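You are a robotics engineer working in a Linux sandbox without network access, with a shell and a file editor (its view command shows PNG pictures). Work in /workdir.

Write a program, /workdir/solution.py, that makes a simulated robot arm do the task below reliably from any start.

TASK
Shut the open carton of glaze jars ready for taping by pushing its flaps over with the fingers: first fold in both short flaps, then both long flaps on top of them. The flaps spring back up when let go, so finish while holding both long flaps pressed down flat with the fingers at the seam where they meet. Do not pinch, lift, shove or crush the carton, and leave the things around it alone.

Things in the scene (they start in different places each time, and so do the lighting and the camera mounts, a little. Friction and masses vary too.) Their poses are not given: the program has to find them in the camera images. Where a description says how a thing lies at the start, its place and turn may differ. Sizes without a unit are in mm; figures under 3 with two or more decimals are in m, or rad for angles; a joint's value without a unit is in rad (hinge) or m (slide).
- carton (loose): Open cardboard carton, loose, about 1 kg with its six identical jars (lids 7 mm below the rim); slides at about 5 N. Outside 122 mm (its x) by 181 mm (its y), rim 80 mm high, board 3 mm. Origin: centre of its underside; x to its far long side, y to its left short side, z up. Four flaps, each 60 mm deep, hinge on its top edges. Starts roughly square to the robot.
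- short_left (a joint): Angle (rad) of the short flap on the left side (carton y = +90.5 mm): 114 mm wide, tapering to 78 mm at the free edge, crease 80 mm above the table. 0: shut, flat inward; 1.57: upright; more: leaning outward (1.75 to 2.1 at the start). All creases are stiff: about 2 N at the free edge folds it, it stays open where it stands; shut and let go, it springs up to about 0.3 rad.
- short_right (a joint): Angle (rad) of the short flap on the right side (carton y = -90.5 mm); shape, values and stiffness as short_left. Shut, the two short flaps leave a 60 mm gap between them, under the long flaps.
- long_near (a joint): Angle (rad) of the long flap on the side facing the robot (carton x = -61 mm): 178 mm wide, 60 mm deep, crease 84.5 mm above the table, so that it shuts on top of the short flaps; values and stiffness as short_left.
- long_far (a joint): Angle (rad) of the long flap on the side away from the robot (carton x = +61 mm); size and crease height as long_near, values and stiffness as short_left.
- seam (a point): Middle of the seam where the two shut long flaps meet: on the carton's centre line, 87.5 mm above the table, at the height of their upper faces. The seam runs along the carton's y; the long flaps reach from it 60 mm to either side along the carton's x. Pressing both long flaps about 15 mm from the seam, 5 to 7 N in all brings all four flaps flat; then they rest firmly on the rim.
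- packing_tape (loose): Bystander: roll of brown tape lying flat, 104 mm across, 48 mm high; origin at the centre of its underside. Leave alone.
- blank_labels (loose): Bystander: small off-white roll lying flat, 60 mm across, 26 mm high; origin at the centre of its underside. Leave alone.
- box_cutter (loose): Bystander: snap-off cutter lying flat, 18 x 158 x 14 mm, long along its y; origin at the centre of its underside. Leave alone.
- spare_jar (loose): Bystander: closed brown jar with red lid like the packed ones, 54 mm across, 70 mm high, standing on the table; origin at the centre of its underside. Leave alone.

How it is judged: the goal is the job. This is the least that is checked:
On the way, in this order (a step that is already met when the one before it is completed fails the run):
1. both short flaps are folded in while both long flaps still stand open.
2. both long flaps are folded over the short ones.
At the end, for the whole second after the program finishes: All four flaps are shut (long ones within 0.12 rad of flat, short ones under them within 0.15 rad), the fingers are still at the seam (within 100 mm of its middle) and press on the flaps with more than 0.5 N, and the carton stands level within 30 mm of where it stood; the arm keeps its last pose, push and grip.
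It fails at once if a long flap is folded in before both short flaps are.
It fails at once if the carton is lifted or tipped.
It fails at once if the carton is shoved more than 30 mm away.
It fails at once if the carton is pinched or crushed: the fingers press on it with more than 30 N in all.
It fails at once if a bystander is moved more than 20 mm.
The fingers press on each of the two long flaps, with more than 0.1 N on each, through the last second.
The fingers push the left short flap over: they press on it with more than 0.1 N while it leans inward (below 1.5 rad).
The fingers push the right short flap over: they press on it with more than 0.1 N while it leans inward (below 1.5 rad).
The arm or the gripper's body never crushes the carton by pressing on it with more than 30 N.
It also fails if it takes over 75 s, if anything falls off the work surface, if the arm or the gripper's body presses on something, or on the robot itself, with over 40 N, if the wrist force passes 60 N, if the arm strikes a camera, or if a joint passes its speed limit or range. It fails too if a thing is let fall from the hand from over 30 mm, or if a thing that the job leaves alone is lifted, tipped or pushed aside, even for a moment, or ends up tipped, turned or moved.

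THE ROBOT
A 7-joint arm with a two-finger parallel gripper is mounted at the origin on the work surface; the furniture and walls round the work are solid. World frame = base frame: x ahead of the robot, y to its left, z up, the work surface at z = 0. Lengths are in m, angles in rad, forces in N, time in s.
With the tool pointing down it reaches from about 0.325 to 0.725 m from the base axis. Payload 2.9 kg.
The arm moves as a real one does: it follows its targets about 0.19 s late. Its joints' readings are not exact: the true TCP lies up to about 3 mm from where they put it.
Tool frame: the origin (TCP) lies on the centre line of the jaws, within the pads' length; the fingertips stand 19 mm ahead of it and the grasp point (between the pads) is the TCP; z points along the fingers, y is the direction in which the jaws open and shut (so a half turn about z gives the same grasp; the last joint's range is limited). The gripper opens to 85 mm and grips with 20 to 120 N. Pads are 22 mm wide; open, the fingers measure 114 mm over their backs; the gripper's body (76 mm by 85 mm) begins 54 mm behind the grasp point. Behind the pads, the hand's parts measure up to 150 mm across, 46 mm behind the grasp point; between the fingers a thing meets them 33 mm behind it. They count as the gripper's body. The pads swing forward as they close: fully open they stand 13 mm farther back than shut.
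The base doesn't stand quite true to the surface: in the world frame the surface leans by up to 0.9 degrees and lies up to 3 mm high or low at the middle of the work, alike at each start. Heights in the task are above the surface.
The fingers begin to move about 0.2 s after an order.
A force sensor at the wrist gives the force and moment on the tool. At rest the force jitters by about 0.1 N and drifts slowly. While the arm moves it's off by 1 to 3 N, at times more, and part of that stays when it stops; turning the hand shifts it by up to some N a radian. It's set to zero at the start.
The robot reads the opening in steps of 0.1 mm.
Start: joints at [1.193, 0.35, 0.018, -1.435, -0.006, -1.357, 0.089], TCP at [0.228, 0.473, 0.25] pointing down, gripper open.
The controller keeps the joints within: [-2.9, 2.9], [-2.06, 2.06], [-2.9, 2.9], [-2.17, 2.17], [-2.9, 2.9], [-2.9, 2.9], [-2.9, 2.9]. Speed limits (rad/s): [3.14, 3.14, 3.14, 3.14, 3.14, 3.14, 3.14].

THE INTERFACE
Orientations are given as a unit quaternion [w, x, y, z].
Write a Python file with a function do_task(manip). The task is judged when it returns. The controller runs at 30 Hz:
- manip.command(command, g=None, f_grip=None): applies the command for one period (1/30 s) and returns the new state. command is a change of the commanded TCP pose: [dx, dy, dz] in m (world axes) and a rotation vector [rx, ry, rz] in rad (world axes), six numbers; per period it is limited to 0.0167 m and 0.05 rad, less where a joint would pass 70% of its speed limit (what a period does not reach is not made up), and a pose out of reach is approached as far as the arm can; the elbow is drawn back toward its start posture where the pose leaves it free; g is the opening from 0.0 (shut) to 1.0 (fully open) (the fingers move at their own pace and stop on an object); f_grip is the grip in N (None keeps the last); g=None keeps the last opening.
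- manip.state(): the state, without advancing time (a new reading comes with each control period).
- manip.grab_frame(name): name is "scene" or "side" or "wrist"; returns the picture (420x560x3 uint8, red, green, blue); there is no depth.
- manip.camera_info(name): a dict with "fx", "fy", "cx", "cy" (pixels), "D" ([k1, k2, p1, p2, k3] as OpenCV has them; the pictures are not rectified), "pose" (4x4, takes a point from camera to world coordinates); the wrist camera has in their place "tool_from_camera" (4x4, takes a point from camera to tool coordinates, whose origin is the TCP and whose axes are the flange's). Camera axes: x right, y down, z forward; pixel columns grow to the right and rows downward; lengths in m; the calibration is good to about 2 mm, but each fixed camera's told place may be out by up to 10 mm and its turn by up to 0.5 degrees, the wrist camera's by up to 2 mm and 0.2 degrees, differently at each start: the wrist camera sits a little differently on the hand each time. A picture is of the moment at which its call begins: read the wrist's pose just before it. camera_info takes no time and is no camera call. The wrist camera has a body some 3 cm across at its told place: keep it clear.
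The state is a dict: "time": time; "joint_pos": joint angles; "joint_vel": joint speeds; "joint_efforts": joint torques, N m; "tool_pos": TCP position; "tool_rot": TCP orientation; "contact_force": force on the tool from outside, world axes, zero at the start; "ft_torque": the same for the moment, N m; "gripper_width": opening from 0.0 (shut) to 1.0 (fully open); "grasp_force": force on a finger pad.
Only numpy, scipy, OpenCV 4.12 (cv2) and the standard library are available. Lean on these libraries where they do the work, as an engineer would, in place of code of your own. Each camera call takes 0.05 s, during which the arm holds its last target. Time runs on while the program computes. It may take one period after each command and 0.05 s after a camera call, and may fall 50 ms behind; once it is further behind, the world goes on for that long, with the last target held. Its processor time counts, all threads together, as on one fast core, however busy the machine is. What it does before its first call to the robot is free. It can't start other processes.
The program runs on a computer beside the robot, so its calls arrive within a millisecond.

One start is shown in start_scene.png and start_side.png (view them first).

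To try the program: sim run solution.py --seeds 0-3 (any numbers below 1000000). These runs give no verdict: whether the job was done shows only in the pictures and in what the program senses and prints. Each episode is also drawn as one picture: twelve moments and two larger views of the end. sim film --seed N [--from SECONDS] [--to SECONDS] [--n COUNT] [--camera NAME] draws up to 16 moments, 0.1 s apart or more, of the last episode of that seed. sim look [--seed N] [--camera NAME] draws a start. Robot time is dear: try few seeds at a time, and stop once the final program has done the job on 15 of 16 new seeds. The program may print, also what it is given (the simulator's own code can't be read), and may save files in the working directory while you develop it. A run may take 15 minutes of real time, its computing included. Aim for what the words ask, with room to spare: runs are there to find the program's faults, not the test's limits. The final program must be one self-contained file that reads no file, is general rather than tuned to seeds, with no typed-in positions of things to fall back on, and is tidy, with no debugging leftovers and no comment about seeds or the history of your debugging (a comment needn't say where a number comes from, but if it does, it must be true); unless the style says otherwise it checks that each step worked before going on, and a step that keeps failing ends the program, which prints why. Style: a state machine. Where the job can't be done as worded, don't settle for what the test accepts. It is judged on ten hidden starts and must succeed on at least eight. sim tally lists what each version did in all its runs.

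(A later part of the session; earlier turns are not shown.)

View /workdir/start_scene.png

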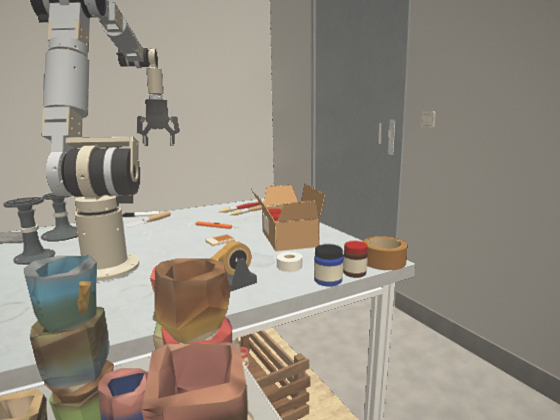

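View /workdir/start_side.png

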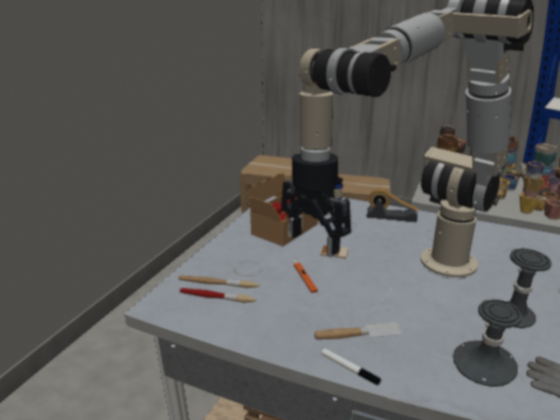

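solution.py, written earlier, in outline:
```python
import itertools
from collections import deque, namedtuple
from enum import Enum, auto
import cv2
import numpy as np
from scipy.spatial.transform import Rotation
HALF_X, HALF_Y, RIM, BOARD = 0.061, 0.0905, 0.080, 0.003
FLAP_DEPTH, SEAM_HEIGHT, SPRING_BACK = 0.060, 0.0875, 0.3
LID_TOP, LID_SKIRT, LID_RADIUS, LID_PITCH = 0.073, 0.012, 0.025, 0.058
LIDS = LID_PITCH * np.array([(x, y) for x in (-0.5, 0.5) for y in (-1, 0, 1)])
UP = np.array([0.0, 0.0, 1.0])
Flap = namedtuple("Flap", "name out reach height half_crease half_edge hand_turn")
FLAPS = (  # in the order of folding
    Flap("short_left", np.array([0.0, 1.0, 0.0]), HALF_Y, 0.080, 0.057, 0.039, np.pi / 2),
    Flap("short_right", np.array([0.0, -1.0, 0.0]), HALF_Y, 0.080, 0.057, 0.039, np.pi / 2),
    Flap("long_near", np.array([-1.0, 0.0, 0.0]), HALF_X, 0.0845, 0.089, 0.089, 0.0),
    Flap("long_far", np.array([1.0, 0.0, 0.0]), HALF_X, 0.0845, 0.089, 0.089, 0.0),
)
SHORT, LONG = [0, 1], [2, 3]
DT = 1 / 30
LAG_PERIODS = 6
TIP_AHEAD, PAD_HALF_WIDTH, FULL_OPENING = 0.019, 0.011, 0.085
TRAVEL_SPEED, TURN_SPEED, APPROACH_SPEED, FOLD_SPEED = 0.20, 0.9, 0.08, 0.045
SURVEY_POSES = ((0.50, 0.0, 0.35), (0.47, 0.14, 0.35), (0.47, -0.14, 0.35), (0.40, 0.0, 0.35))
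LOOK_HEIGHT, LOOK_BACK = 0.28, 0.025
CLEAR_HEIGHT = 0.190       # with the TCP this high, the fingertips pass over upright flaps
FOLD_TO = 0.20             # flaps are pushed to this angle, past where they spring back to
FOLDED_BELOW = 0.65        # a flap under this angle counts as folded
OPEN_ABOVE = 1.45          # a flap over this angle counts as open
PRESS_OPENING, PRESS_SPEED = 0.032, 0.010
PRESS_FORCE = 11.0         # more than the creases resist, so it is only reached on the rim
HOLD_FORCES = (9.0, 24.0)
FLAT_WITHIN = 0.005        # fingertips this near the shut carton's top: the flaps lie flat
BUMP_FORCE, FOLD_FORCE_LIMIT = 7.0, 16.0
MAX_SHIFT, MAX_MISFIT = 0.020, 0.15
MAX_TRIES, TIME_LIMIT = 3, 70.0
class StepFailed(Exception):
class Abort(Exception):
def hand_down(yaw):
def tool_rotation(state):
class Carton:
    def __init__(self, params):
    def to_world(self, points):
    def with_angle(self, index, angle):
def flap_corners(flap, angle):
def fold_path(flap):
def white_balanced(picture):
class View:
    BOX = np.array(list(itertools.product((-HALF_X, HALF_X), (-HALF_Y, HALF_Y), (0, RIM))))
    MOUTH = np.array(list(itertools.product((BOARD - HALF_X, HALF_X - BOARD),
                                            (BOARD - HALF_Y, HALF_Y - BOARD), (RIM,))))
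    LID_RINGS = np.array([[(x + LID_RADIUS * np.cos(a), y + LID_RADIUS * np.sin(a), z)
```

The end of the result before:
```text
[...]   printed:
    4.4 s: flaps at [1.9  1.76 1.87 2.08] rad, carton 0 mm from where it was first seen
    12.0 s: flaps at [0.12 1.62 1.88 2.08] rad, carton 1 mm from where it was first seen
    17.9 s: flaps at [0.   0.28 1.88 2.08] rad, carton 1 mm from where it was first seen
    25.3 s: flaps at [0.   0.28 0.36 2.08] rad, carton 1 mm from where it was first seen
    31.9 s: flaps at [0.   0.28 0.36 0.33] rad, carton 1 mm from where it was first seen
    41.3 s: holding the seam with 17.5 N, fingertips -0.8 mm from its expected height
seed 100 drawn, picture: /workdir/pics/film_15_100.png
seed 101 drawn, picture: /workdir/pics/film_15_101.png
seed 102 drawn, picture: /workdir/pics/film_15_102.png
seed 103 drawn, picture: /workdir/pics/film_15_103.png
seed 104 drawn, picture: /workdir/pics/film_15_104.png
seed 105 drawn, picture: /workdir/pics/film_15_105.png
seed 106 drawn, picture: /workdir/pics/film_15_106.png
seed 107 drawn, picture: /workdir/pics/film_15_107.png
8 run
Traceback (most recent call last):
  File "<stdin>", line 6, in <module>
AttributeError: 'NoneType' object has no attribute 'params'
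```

```bash
cd /workdir; python3 - <<'E'
import pickle,glob
from solution import *
for n in sorted(glob.glob('data/r_*')):
  L=pickle.load(open(n,'rb'))
  for k in (0,1):
    c=View(L['f'][k][1],L['info'],L['f'][k][0]).find_carton();print(n,k,None if c is None else c.params[:3].round(4))
  S=[s for s,c in L['s']];Rm=tool_rotation(S[-1]).inv()
  z=np.array([s['tool_pos'][2] for s in S]);i=max(j for j in range(len(S)) if S[j]['contact_force'][2]<2)-8
  d=lambda k:Rm.apply(np.mean([s[k] for s in S[-8:]],0)-np.mean([s[k] for s in S[i-5:i]],0)).round(3)
  print('  F',d('contact_force'),'M',d('ft_torque'))
L=pickle.load(open('data/r_4527_1825.pkl','rb'));v=View(L['f'][0][1],L['info'],L['f'][0][0])
m=cv2.erode(v.red, cv2.getStructuringElement(cv2.MORPH_ELLIPSE, (13, 13)))
cv2.imwrite('m1.png',cv2.resize((v.red*100+m*150)[100:320,:280],None,fx=3,fy=3,interpolation=0))
ims=[cv2.resize(cv2.imread(f'pics/film_15_{s}.png')[675:],None,fx=.75,fy=.75) for s in range(100,108)]
cv2.imwrite('m.png',np.vstack([np.hstack(ims[i:i+2]) for i in range(0,8,2)]))
E
```

View /workdir/m.png

View /workdir/m1.png

```text
data/r_4527_1825.pkl 0 None
data/r_4527_1825.pkl 1 [0.4553 0.1823 0.6859]
  F [  0.938   2.474 -12.704] M [-0.221  0.197  0.02 ]
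data/r_5006_715.pkl 0 [0.5007 0.0696 0.0822]
data/r_5006_715.pkl 1 [0.5013 0.0713 0.0799]
  F [  0.74    0.708 -16.469] M [ 0.044  0.184 -0.   ]
data/r_5191_1465.pkl 0 [ 0.5194  0.1431 -0.0384]
data/r_5191_1465.pkl 1 [ 0.5215  0.1461 -0.0372]
  F [  0.981   3.089 -13.76 ] M [-0.373  0.163  0.011]
data/r_5206_-287.pkl 0 [ 0.5219 -0.0287 -0.2265]
data/r_5206_-287.pkl 1 [ 0.5218 -0.0293 -0.2248]
  F [  0.54    3.014 -13.298] M [-0.368  0.133  0.004]
data/r_5237_-411.pkl 0 [ 0.5258 -0.0409 -0.0066]
data/r_5237_-411.pkl 1 [ 0.5256 -0.0416 -0.0041]
  F [  0.522   0.523 -12.262] M [0.084 0.114 0.005]
data/r_5283_-47.pkl 0 [ 0.5285 -0.0048 -0.1554]
data/r_5283_-47.pkl 1 [ 0.5289 -0.005  -0.1459]
  F [  0.83    3.841 -14.548] M [-0.494  0.161  0.003]
```

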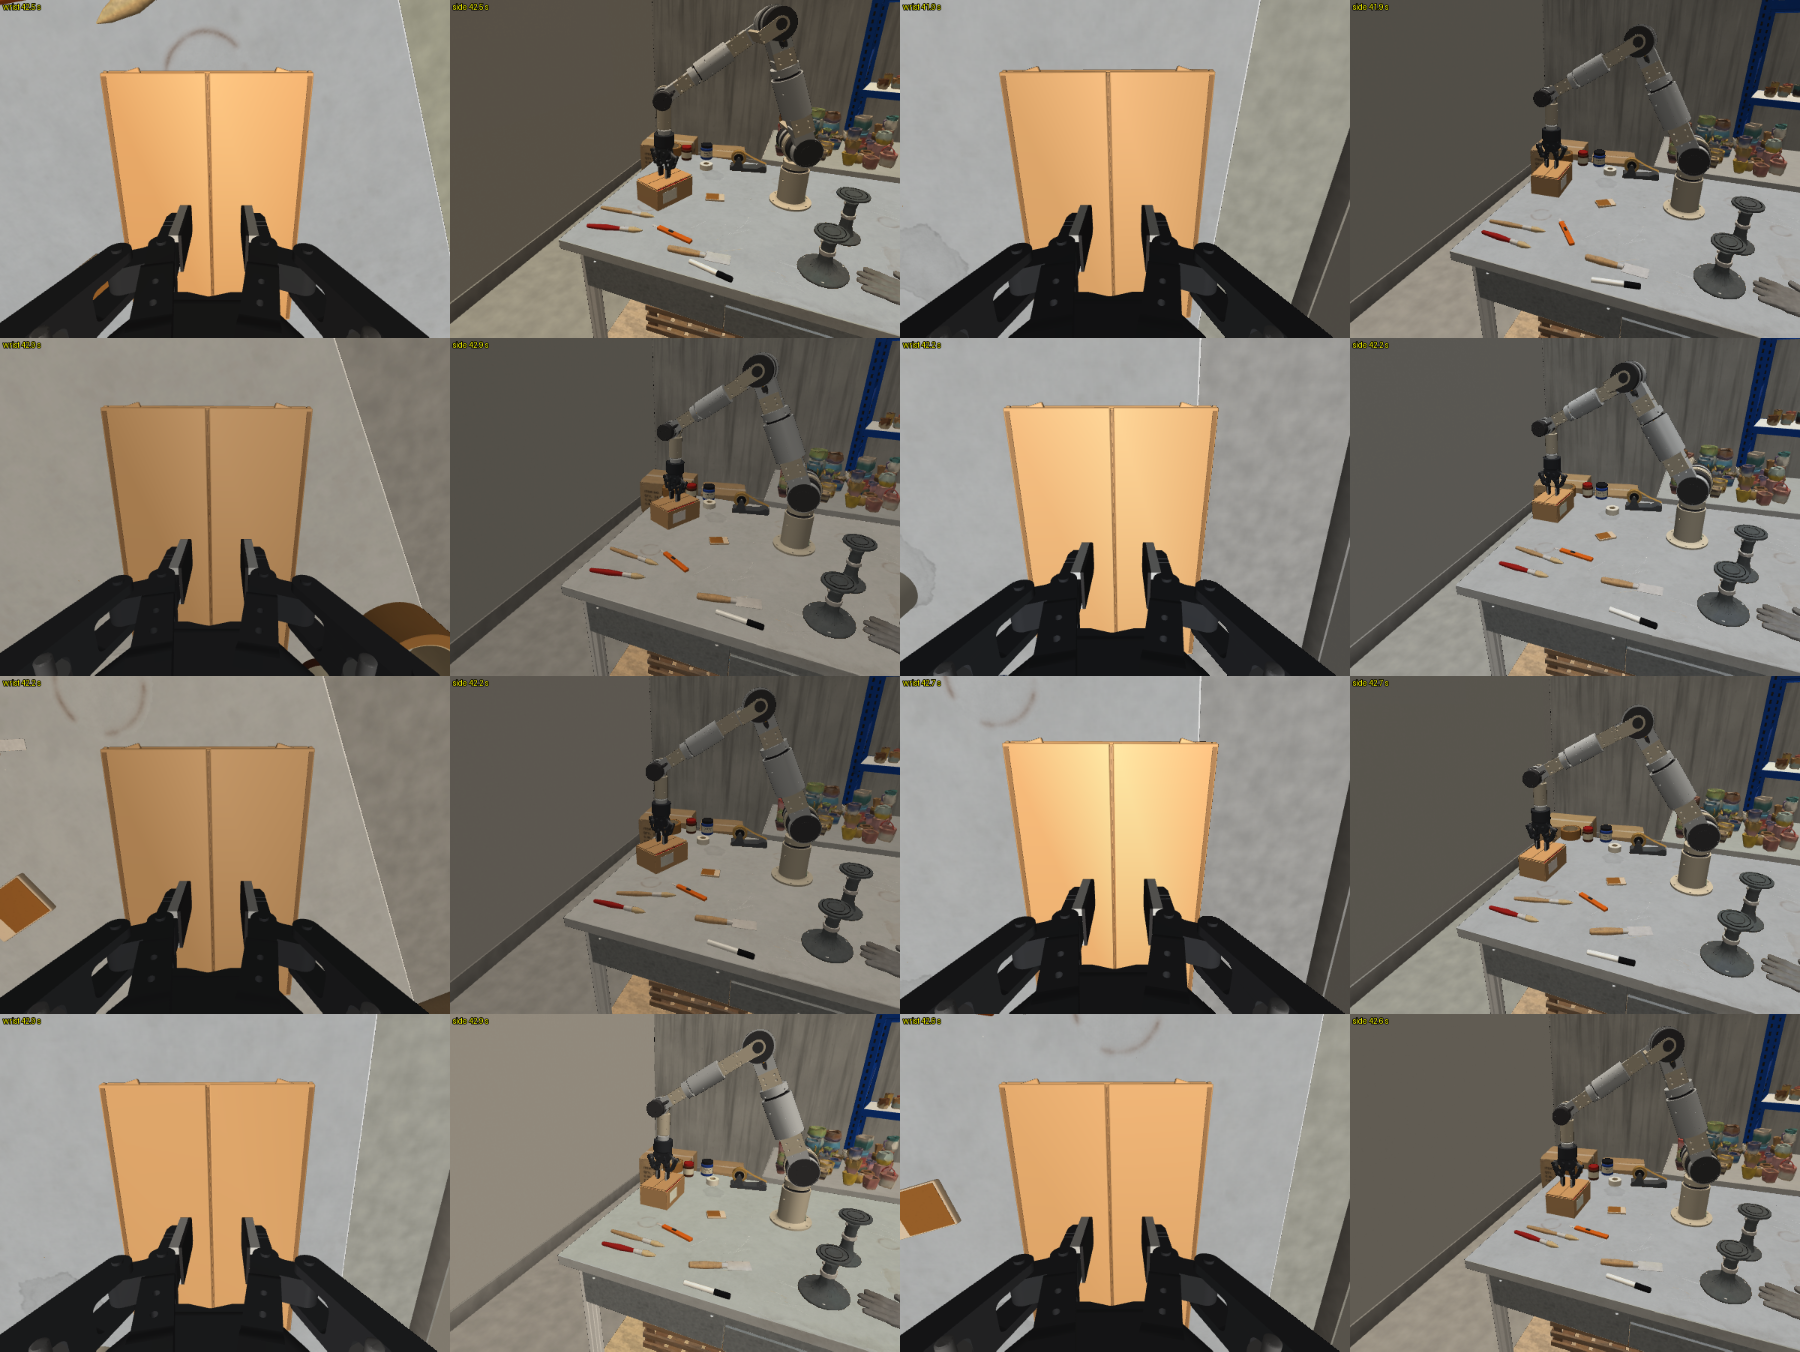

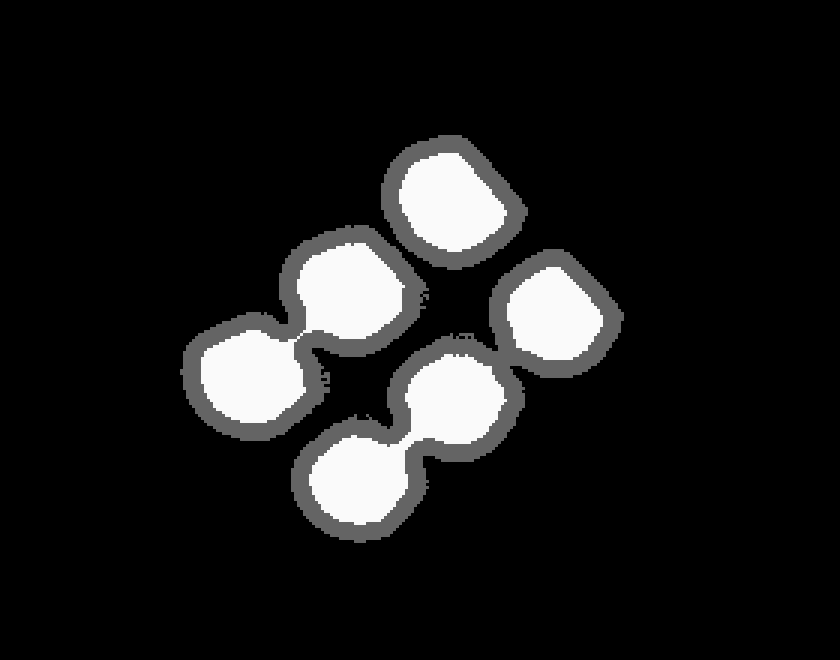

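```bash
cd /workdir; sim run solution.py --seeds 108-115 | tee run2.txt; python3 - <<'E'
import cv2,numpy as np,re
f=re.findall(r'picture: (\S+)',open('run2.txt').read())
ims=[cv2.resize(cv2.imread(n)[675:],None,fx=.75,fy=.75) for n in f]
cv2.imwrite('m.png',np.vstack([np.hstack(ims[i:i+2]) for i in range(0,8,2)]))
E
sim film --seed 115 --from 9 --to 41 --n 16 --camera scene; sim tally
```

View /workdir/m.png

```text
seed 108: ran (42.98 s, 0.42 s of it while the program computed)
  peaks (forces smoothed over 0.04 s; joint_speed as a share of its limit): {'wrist_N': 17.72, 'joint_speed': 0.47}
  printed:
    4.3 s: flaps at [1.81 1.75 1.9  2.05] rad, carton 0 mm from where it was first seen
    12.0 s: flaps at [0.38 1.7  1.9  2.05] rad, carton 1 mm from where it was first seen
    17.9 s: flaps at [0.   0.28 1.9  2.05] rad, carton 1 mm from where it was first seen
    25.4 s: flaps at [0.   0.28 0.36 2.05] rad, carton 0 mm from where it was first seen
    32.1 s: flaps at [0.   0.28 0.3  0.24] rad, carton 1 mm from where it was first seen
    41.7 s: holding the seam with 16.8 N, fingertips -1.0 mm from its expected height
seed 109: ran (42.31 s, 0.38 s of it while the program computed)
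  peaks (forces smoothed over 0.04 s; joint_speed as a share of its limit): {'wrist_N': 18.3, 'joint_speed': 0.47}
  printed:
    4.6 s: flaps at [1.96 1.81 1.8  1.91] rad, carton 0 mm from where it was first seen
    12.3 s: flaps at [0.31 2.02 1.8  1.91] rad, carton 3 mm from where it was first seen
    18.1 s: flaps at [0.15 0.28 1.8  1.91] rad, carton 3 mm from where it was first seen
    25.6 s: flaps at [0.15 0.28 0.42 1.9 ] rad, carton 1 mm from where it was first seen
    31.6 s: flaps at [0.15 0.28 0.34 0.34] rad, carton 1 mm from where it was first seen
    41.0 s: holding the seam with 17.1 N, fingertips -0.6 mm from its expected height
seed 110: ran (42.07 s, 0.3 s of it while the program computed)
  peaks (forces smoothed over 0.04 s; joint_speed as a share of its limit): {'wrist_N': 17.78, 'joint_speed': 0.43}
  printed:
    4.3 s: flaps at [1.81 2.06 1.76 1.98] rad, carton 0 mm from where it was first seen
    12.0 s: flaps at [0.   2.2  1.76 1.98] rad, carton 0 mm from where it was first seen
    17.8 s: flaps at [0.   0.3  1.76 1.99] rad, carton 0 mm from where it was first seen
    25.3 s: flaps at [0.   0.3  0.26 1.99] rad, carton 0 mm from where it was first seen
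    31.2 s: flaps at [0.   0.3  0.37 0.18] rad, carton 0 mm from where it was first seen
    40.8 s: holding the seam with 17.1 N, fingertips -1.5 mm from its expected height
seed 111: ran (43.13 s, 0.36 s of it while the program computed)
  peaks (forces smoothed over 0.04 s; joint_speed as a share of its limit): {'wrist_N': 18.71, 'joint_speed': 0.46}
  printed:
    4.6 s: flaps at [2.02 1.75 2.02 2.08] rad, carton 0 mm from where it was first seen
    12.2 s: flaps at [0.18 1.58 2.   2.3 ] rad, carton 2 mm from where it was first seen
    18.1 s: flaps at [0.   0.3  1.99 2.3 ] rad, carton 2 mm from where it was first seen
    25.5 s: flaps at [0.   0.3  0.34 2.08] rad, carton 1 mm from where it was first seen
    32.2 s: flaps at [0.   0.3  0.31 0.16] rad, carton 1 mm from where it was first seen
    41.8 s: holding the seam with 17.9 N, fingertips -1.9 mm from its expected height
seed 112: ran (42.25 s, 0.42 s of it while the program computed)
  peaks (forces smoothed over 0.04 s; joint_speed as a share of its limit): {'wrist_N': 17.74, 'joint_speed': 0.48}
  printed:
    4.8 s: flaps at [1.78 1.91 2.05 1.84] rad, carton 0 mm from where it was first seen
    12.3 s: flaps at [0.3  2.06 2.04 1.84] rad, carton 2 mm from where it was first seen
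    18.2 s: flaps at [0.   0.3  2.04 1.84] rad, carton 3 mm from where it was first seen
    25.7 s: flaps at [0.   0.3  0.38 1.84] rad, carton 1 mm from where it was first seen
    31.6 s: flaps at [0.   0.3  0.37 0.38] rad, carton 1 mm from where it was first seen
    41.0 s: holding the seam with 16.4 N, fingertips -0.4 mm from its expected height
seed 113: ran (43.03 s, 0.5 s of it while the program computed)
  peaks (forces smoothed over 0.04 s; joint_speed as a share of its limit): {'wrist_N': 17.25, 'joint_speed': 0.44}
  printed:
    4.2 s: flaps at [1.9  2.08 1.9  1.81] rad, carton 0 mm from where it was first seen
    11.6 s: flaps at [0.   2.01 1.9  1.81] rad, carton 4 mm from where it was first seen
    17.6 s: flaps at [0.   0.3  1.9  1.81] rad, carton 4 mm from where it was first seen
    25.2 s: flaps at [0.   0.3  0.37 1.8 ] rad, carton 1 mm from where it was first seen
    32.1 s: flaps at [0.   0.3  0.36 0.19] rad, carton 1 mm from where it was first seen
    41.7 s: holding the seam with 16.4 N, fingertips -1.5 mm from its expected height
seed 114: ran (41.43 s, 0.39 s of it while the program computed)
  peaks (forces smoothed over 0.04 s; joint_speed as a share of its limit): {'wrist_N': 17.67, 'joint_speed': 0.41}
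  printed:
    4.4 s: flaps at [1.93 1.94 1.88 1.91] rad, carton 0 mm from where it was first seen
    11.4 s: flaps at [0.02 1.66 1.88 1.9 ] rad, carton 1 mm from where it was first seen
    17.4 s: flaps at [0.   0.25 1.88 1.91] rad, carton 1 mm from where it was first seen
    24.7 s: flaps at [0.   0.25 0.25 1.91] rad, carton 1 mm from where it was first seen
    30.6 s: flaps at [0.   0.25 0.34 0.22] rad, carton 1 mm from where it was first seen
    40.1 s: holding the seam with 16.4 N, fingertips -1.7 mm from its expected height
seed 115: ran (42.93 s, 0.42 s of it while the program computed)
  peaks (forces smoothed over 0.04 s; joint_speed as a share of its limit): {'wrist_N': 17.81, 'joint_speed': 0.46}
  printed:
    4.3 s: flaps at [1.72 1.76 1.94 1.87] rad, carton 0 mm from where it was first seen
    12.0 s: flaps at [0.1  1.6  1.94 1.87] rad, carton 3 mm from where it was first seen
    17.9 s: flaps at [0.   0.27 1.94 1.87] rad, carton 3 mm from where it was first seen
    25.4 s: flaps at [0.   0.27 0.4  1.86] rad, carton 1 mm from where it was first seen
    32.1 s: flaps at [0.   0.27 0.4  0.15] rad, carton 1 mm from where it was first seen
    41.6 s: holding the seam with 16.7 N, fingertips -0.9 mm from its expected height
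seed 108 drawn, picture: /workdir/pics/film_23_108.png
seed 109 drawn, picture: /workdir/pics/film_23_109.png
seed 110 drawn, picture: /workdir/pics/film_23_110.png
seed 111 drawn, picture: /workdir/pics/film_23_111.png
seed 112 drawn, picture: /workdir/pics/film_23_112.png
seed 113 drawn, picture: /workdir/pics/film_23_113.png
seed 114 drawn, picture: /workdir/pics/film_23_114.png
seed 115 drawn, picture: /workdir/pics/film_23_115.png
8 run
picture: /workdir/pics/part_1_115.png
version 1, explore.py: 1 runs, on seeds 0; peak wrist force 1 N, highest fall 0 mm, largest shift of a thing to be left alone 0 mm
version 2, dbg.py: 1 runs, on seeds 0; peak wrist force 14 N, highest fall 0 mm, largest shift of a thing to be left alone 0 mm
version 3, dbg.py: 4 runs, on seeds 1-4; peak wrist force 17 N, highest fall 0 mm, largest shift of a thing to be left alone 0 mm
version 4, dbg.py: 1 runs, on seeds 5; peak wrist force 18 N, highest fall 0 mm, largest shift of a thing to be left alone 0 mm
version 5, solution.py as it stands: 16 runs, on seeds 100-115; peak wrist force 19 N, highest fall 0 mm, largest shift of a thing to be left alone 0 mm
```

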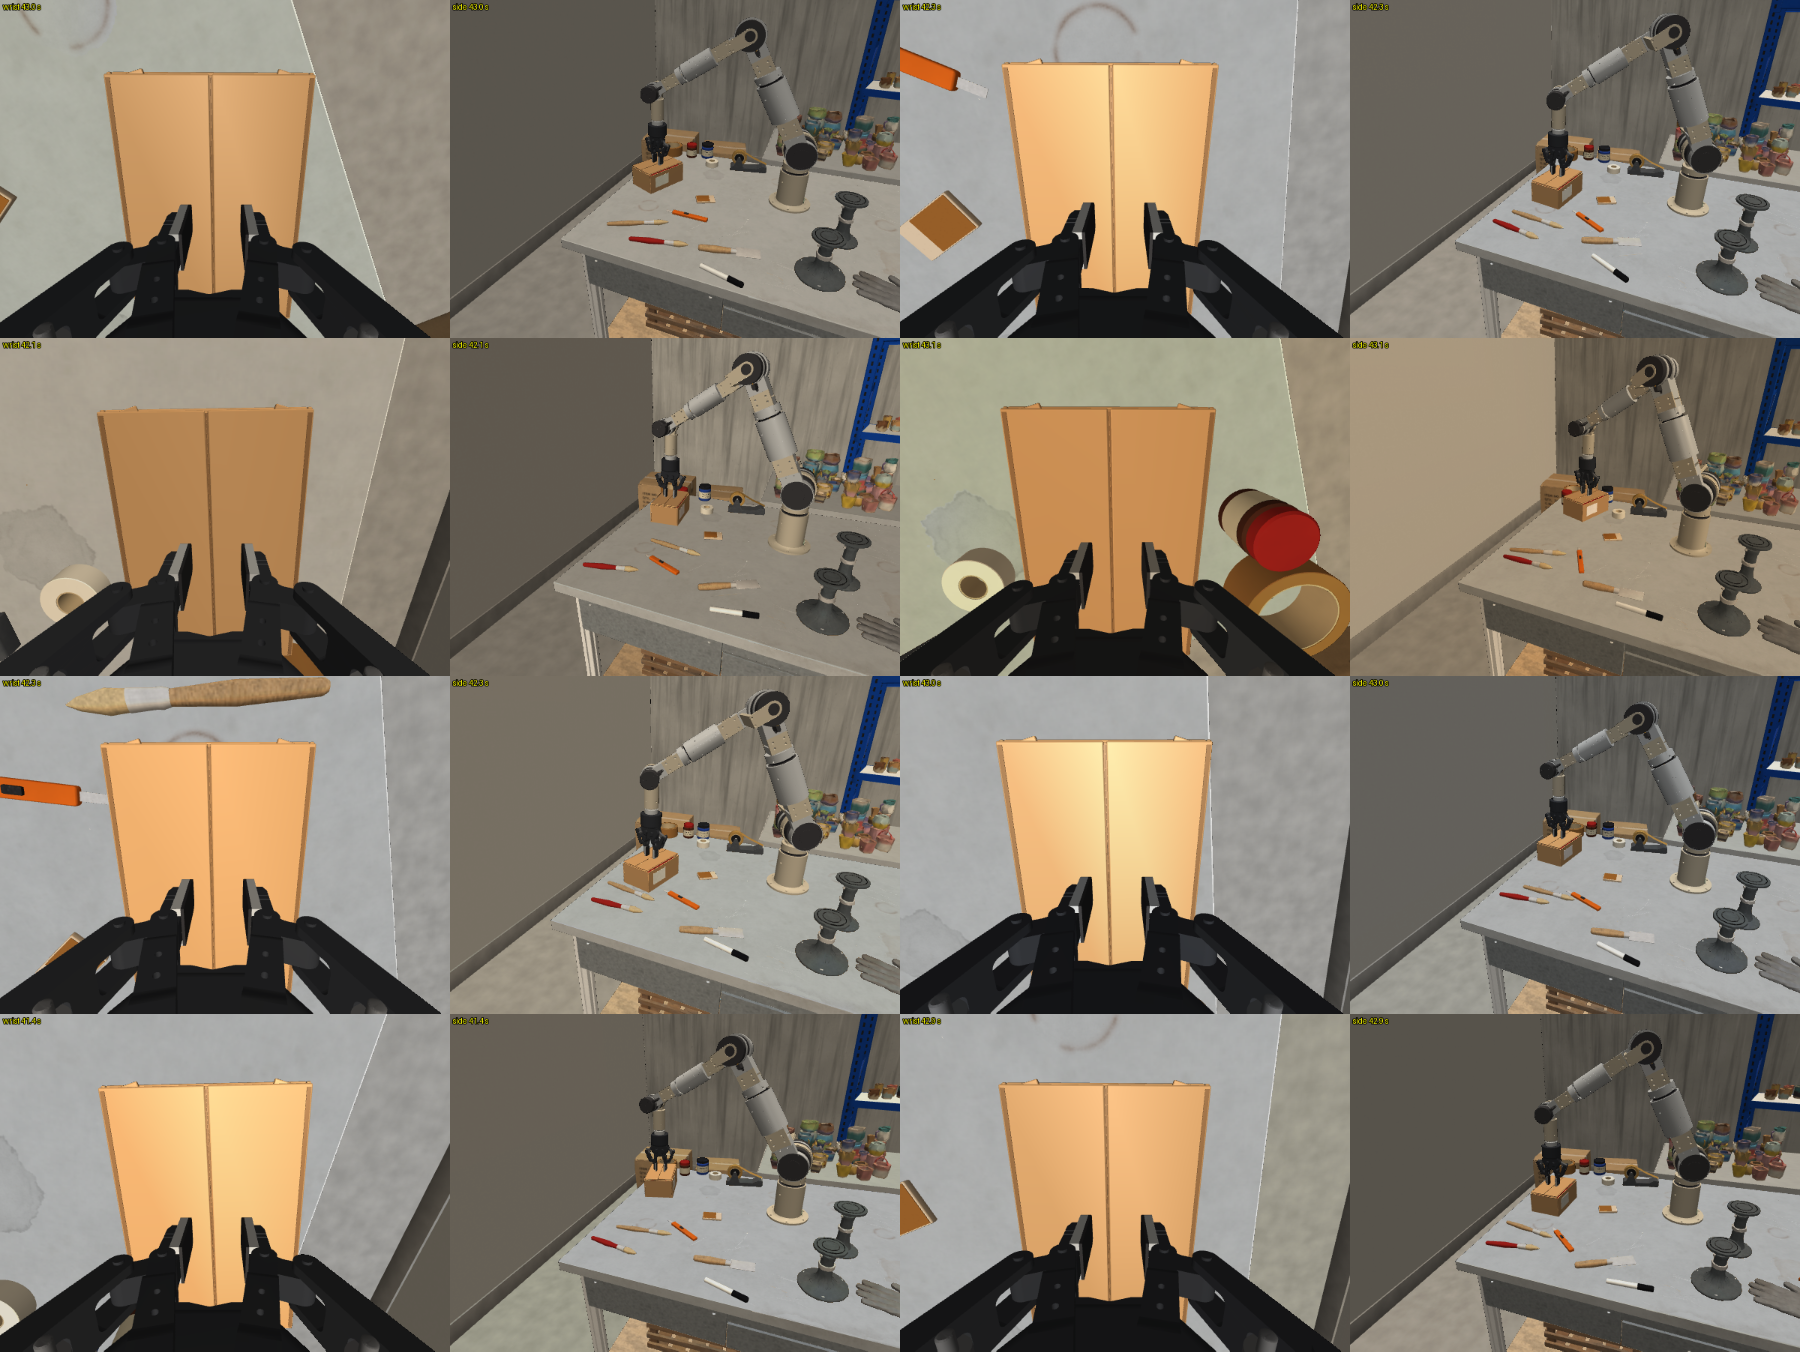

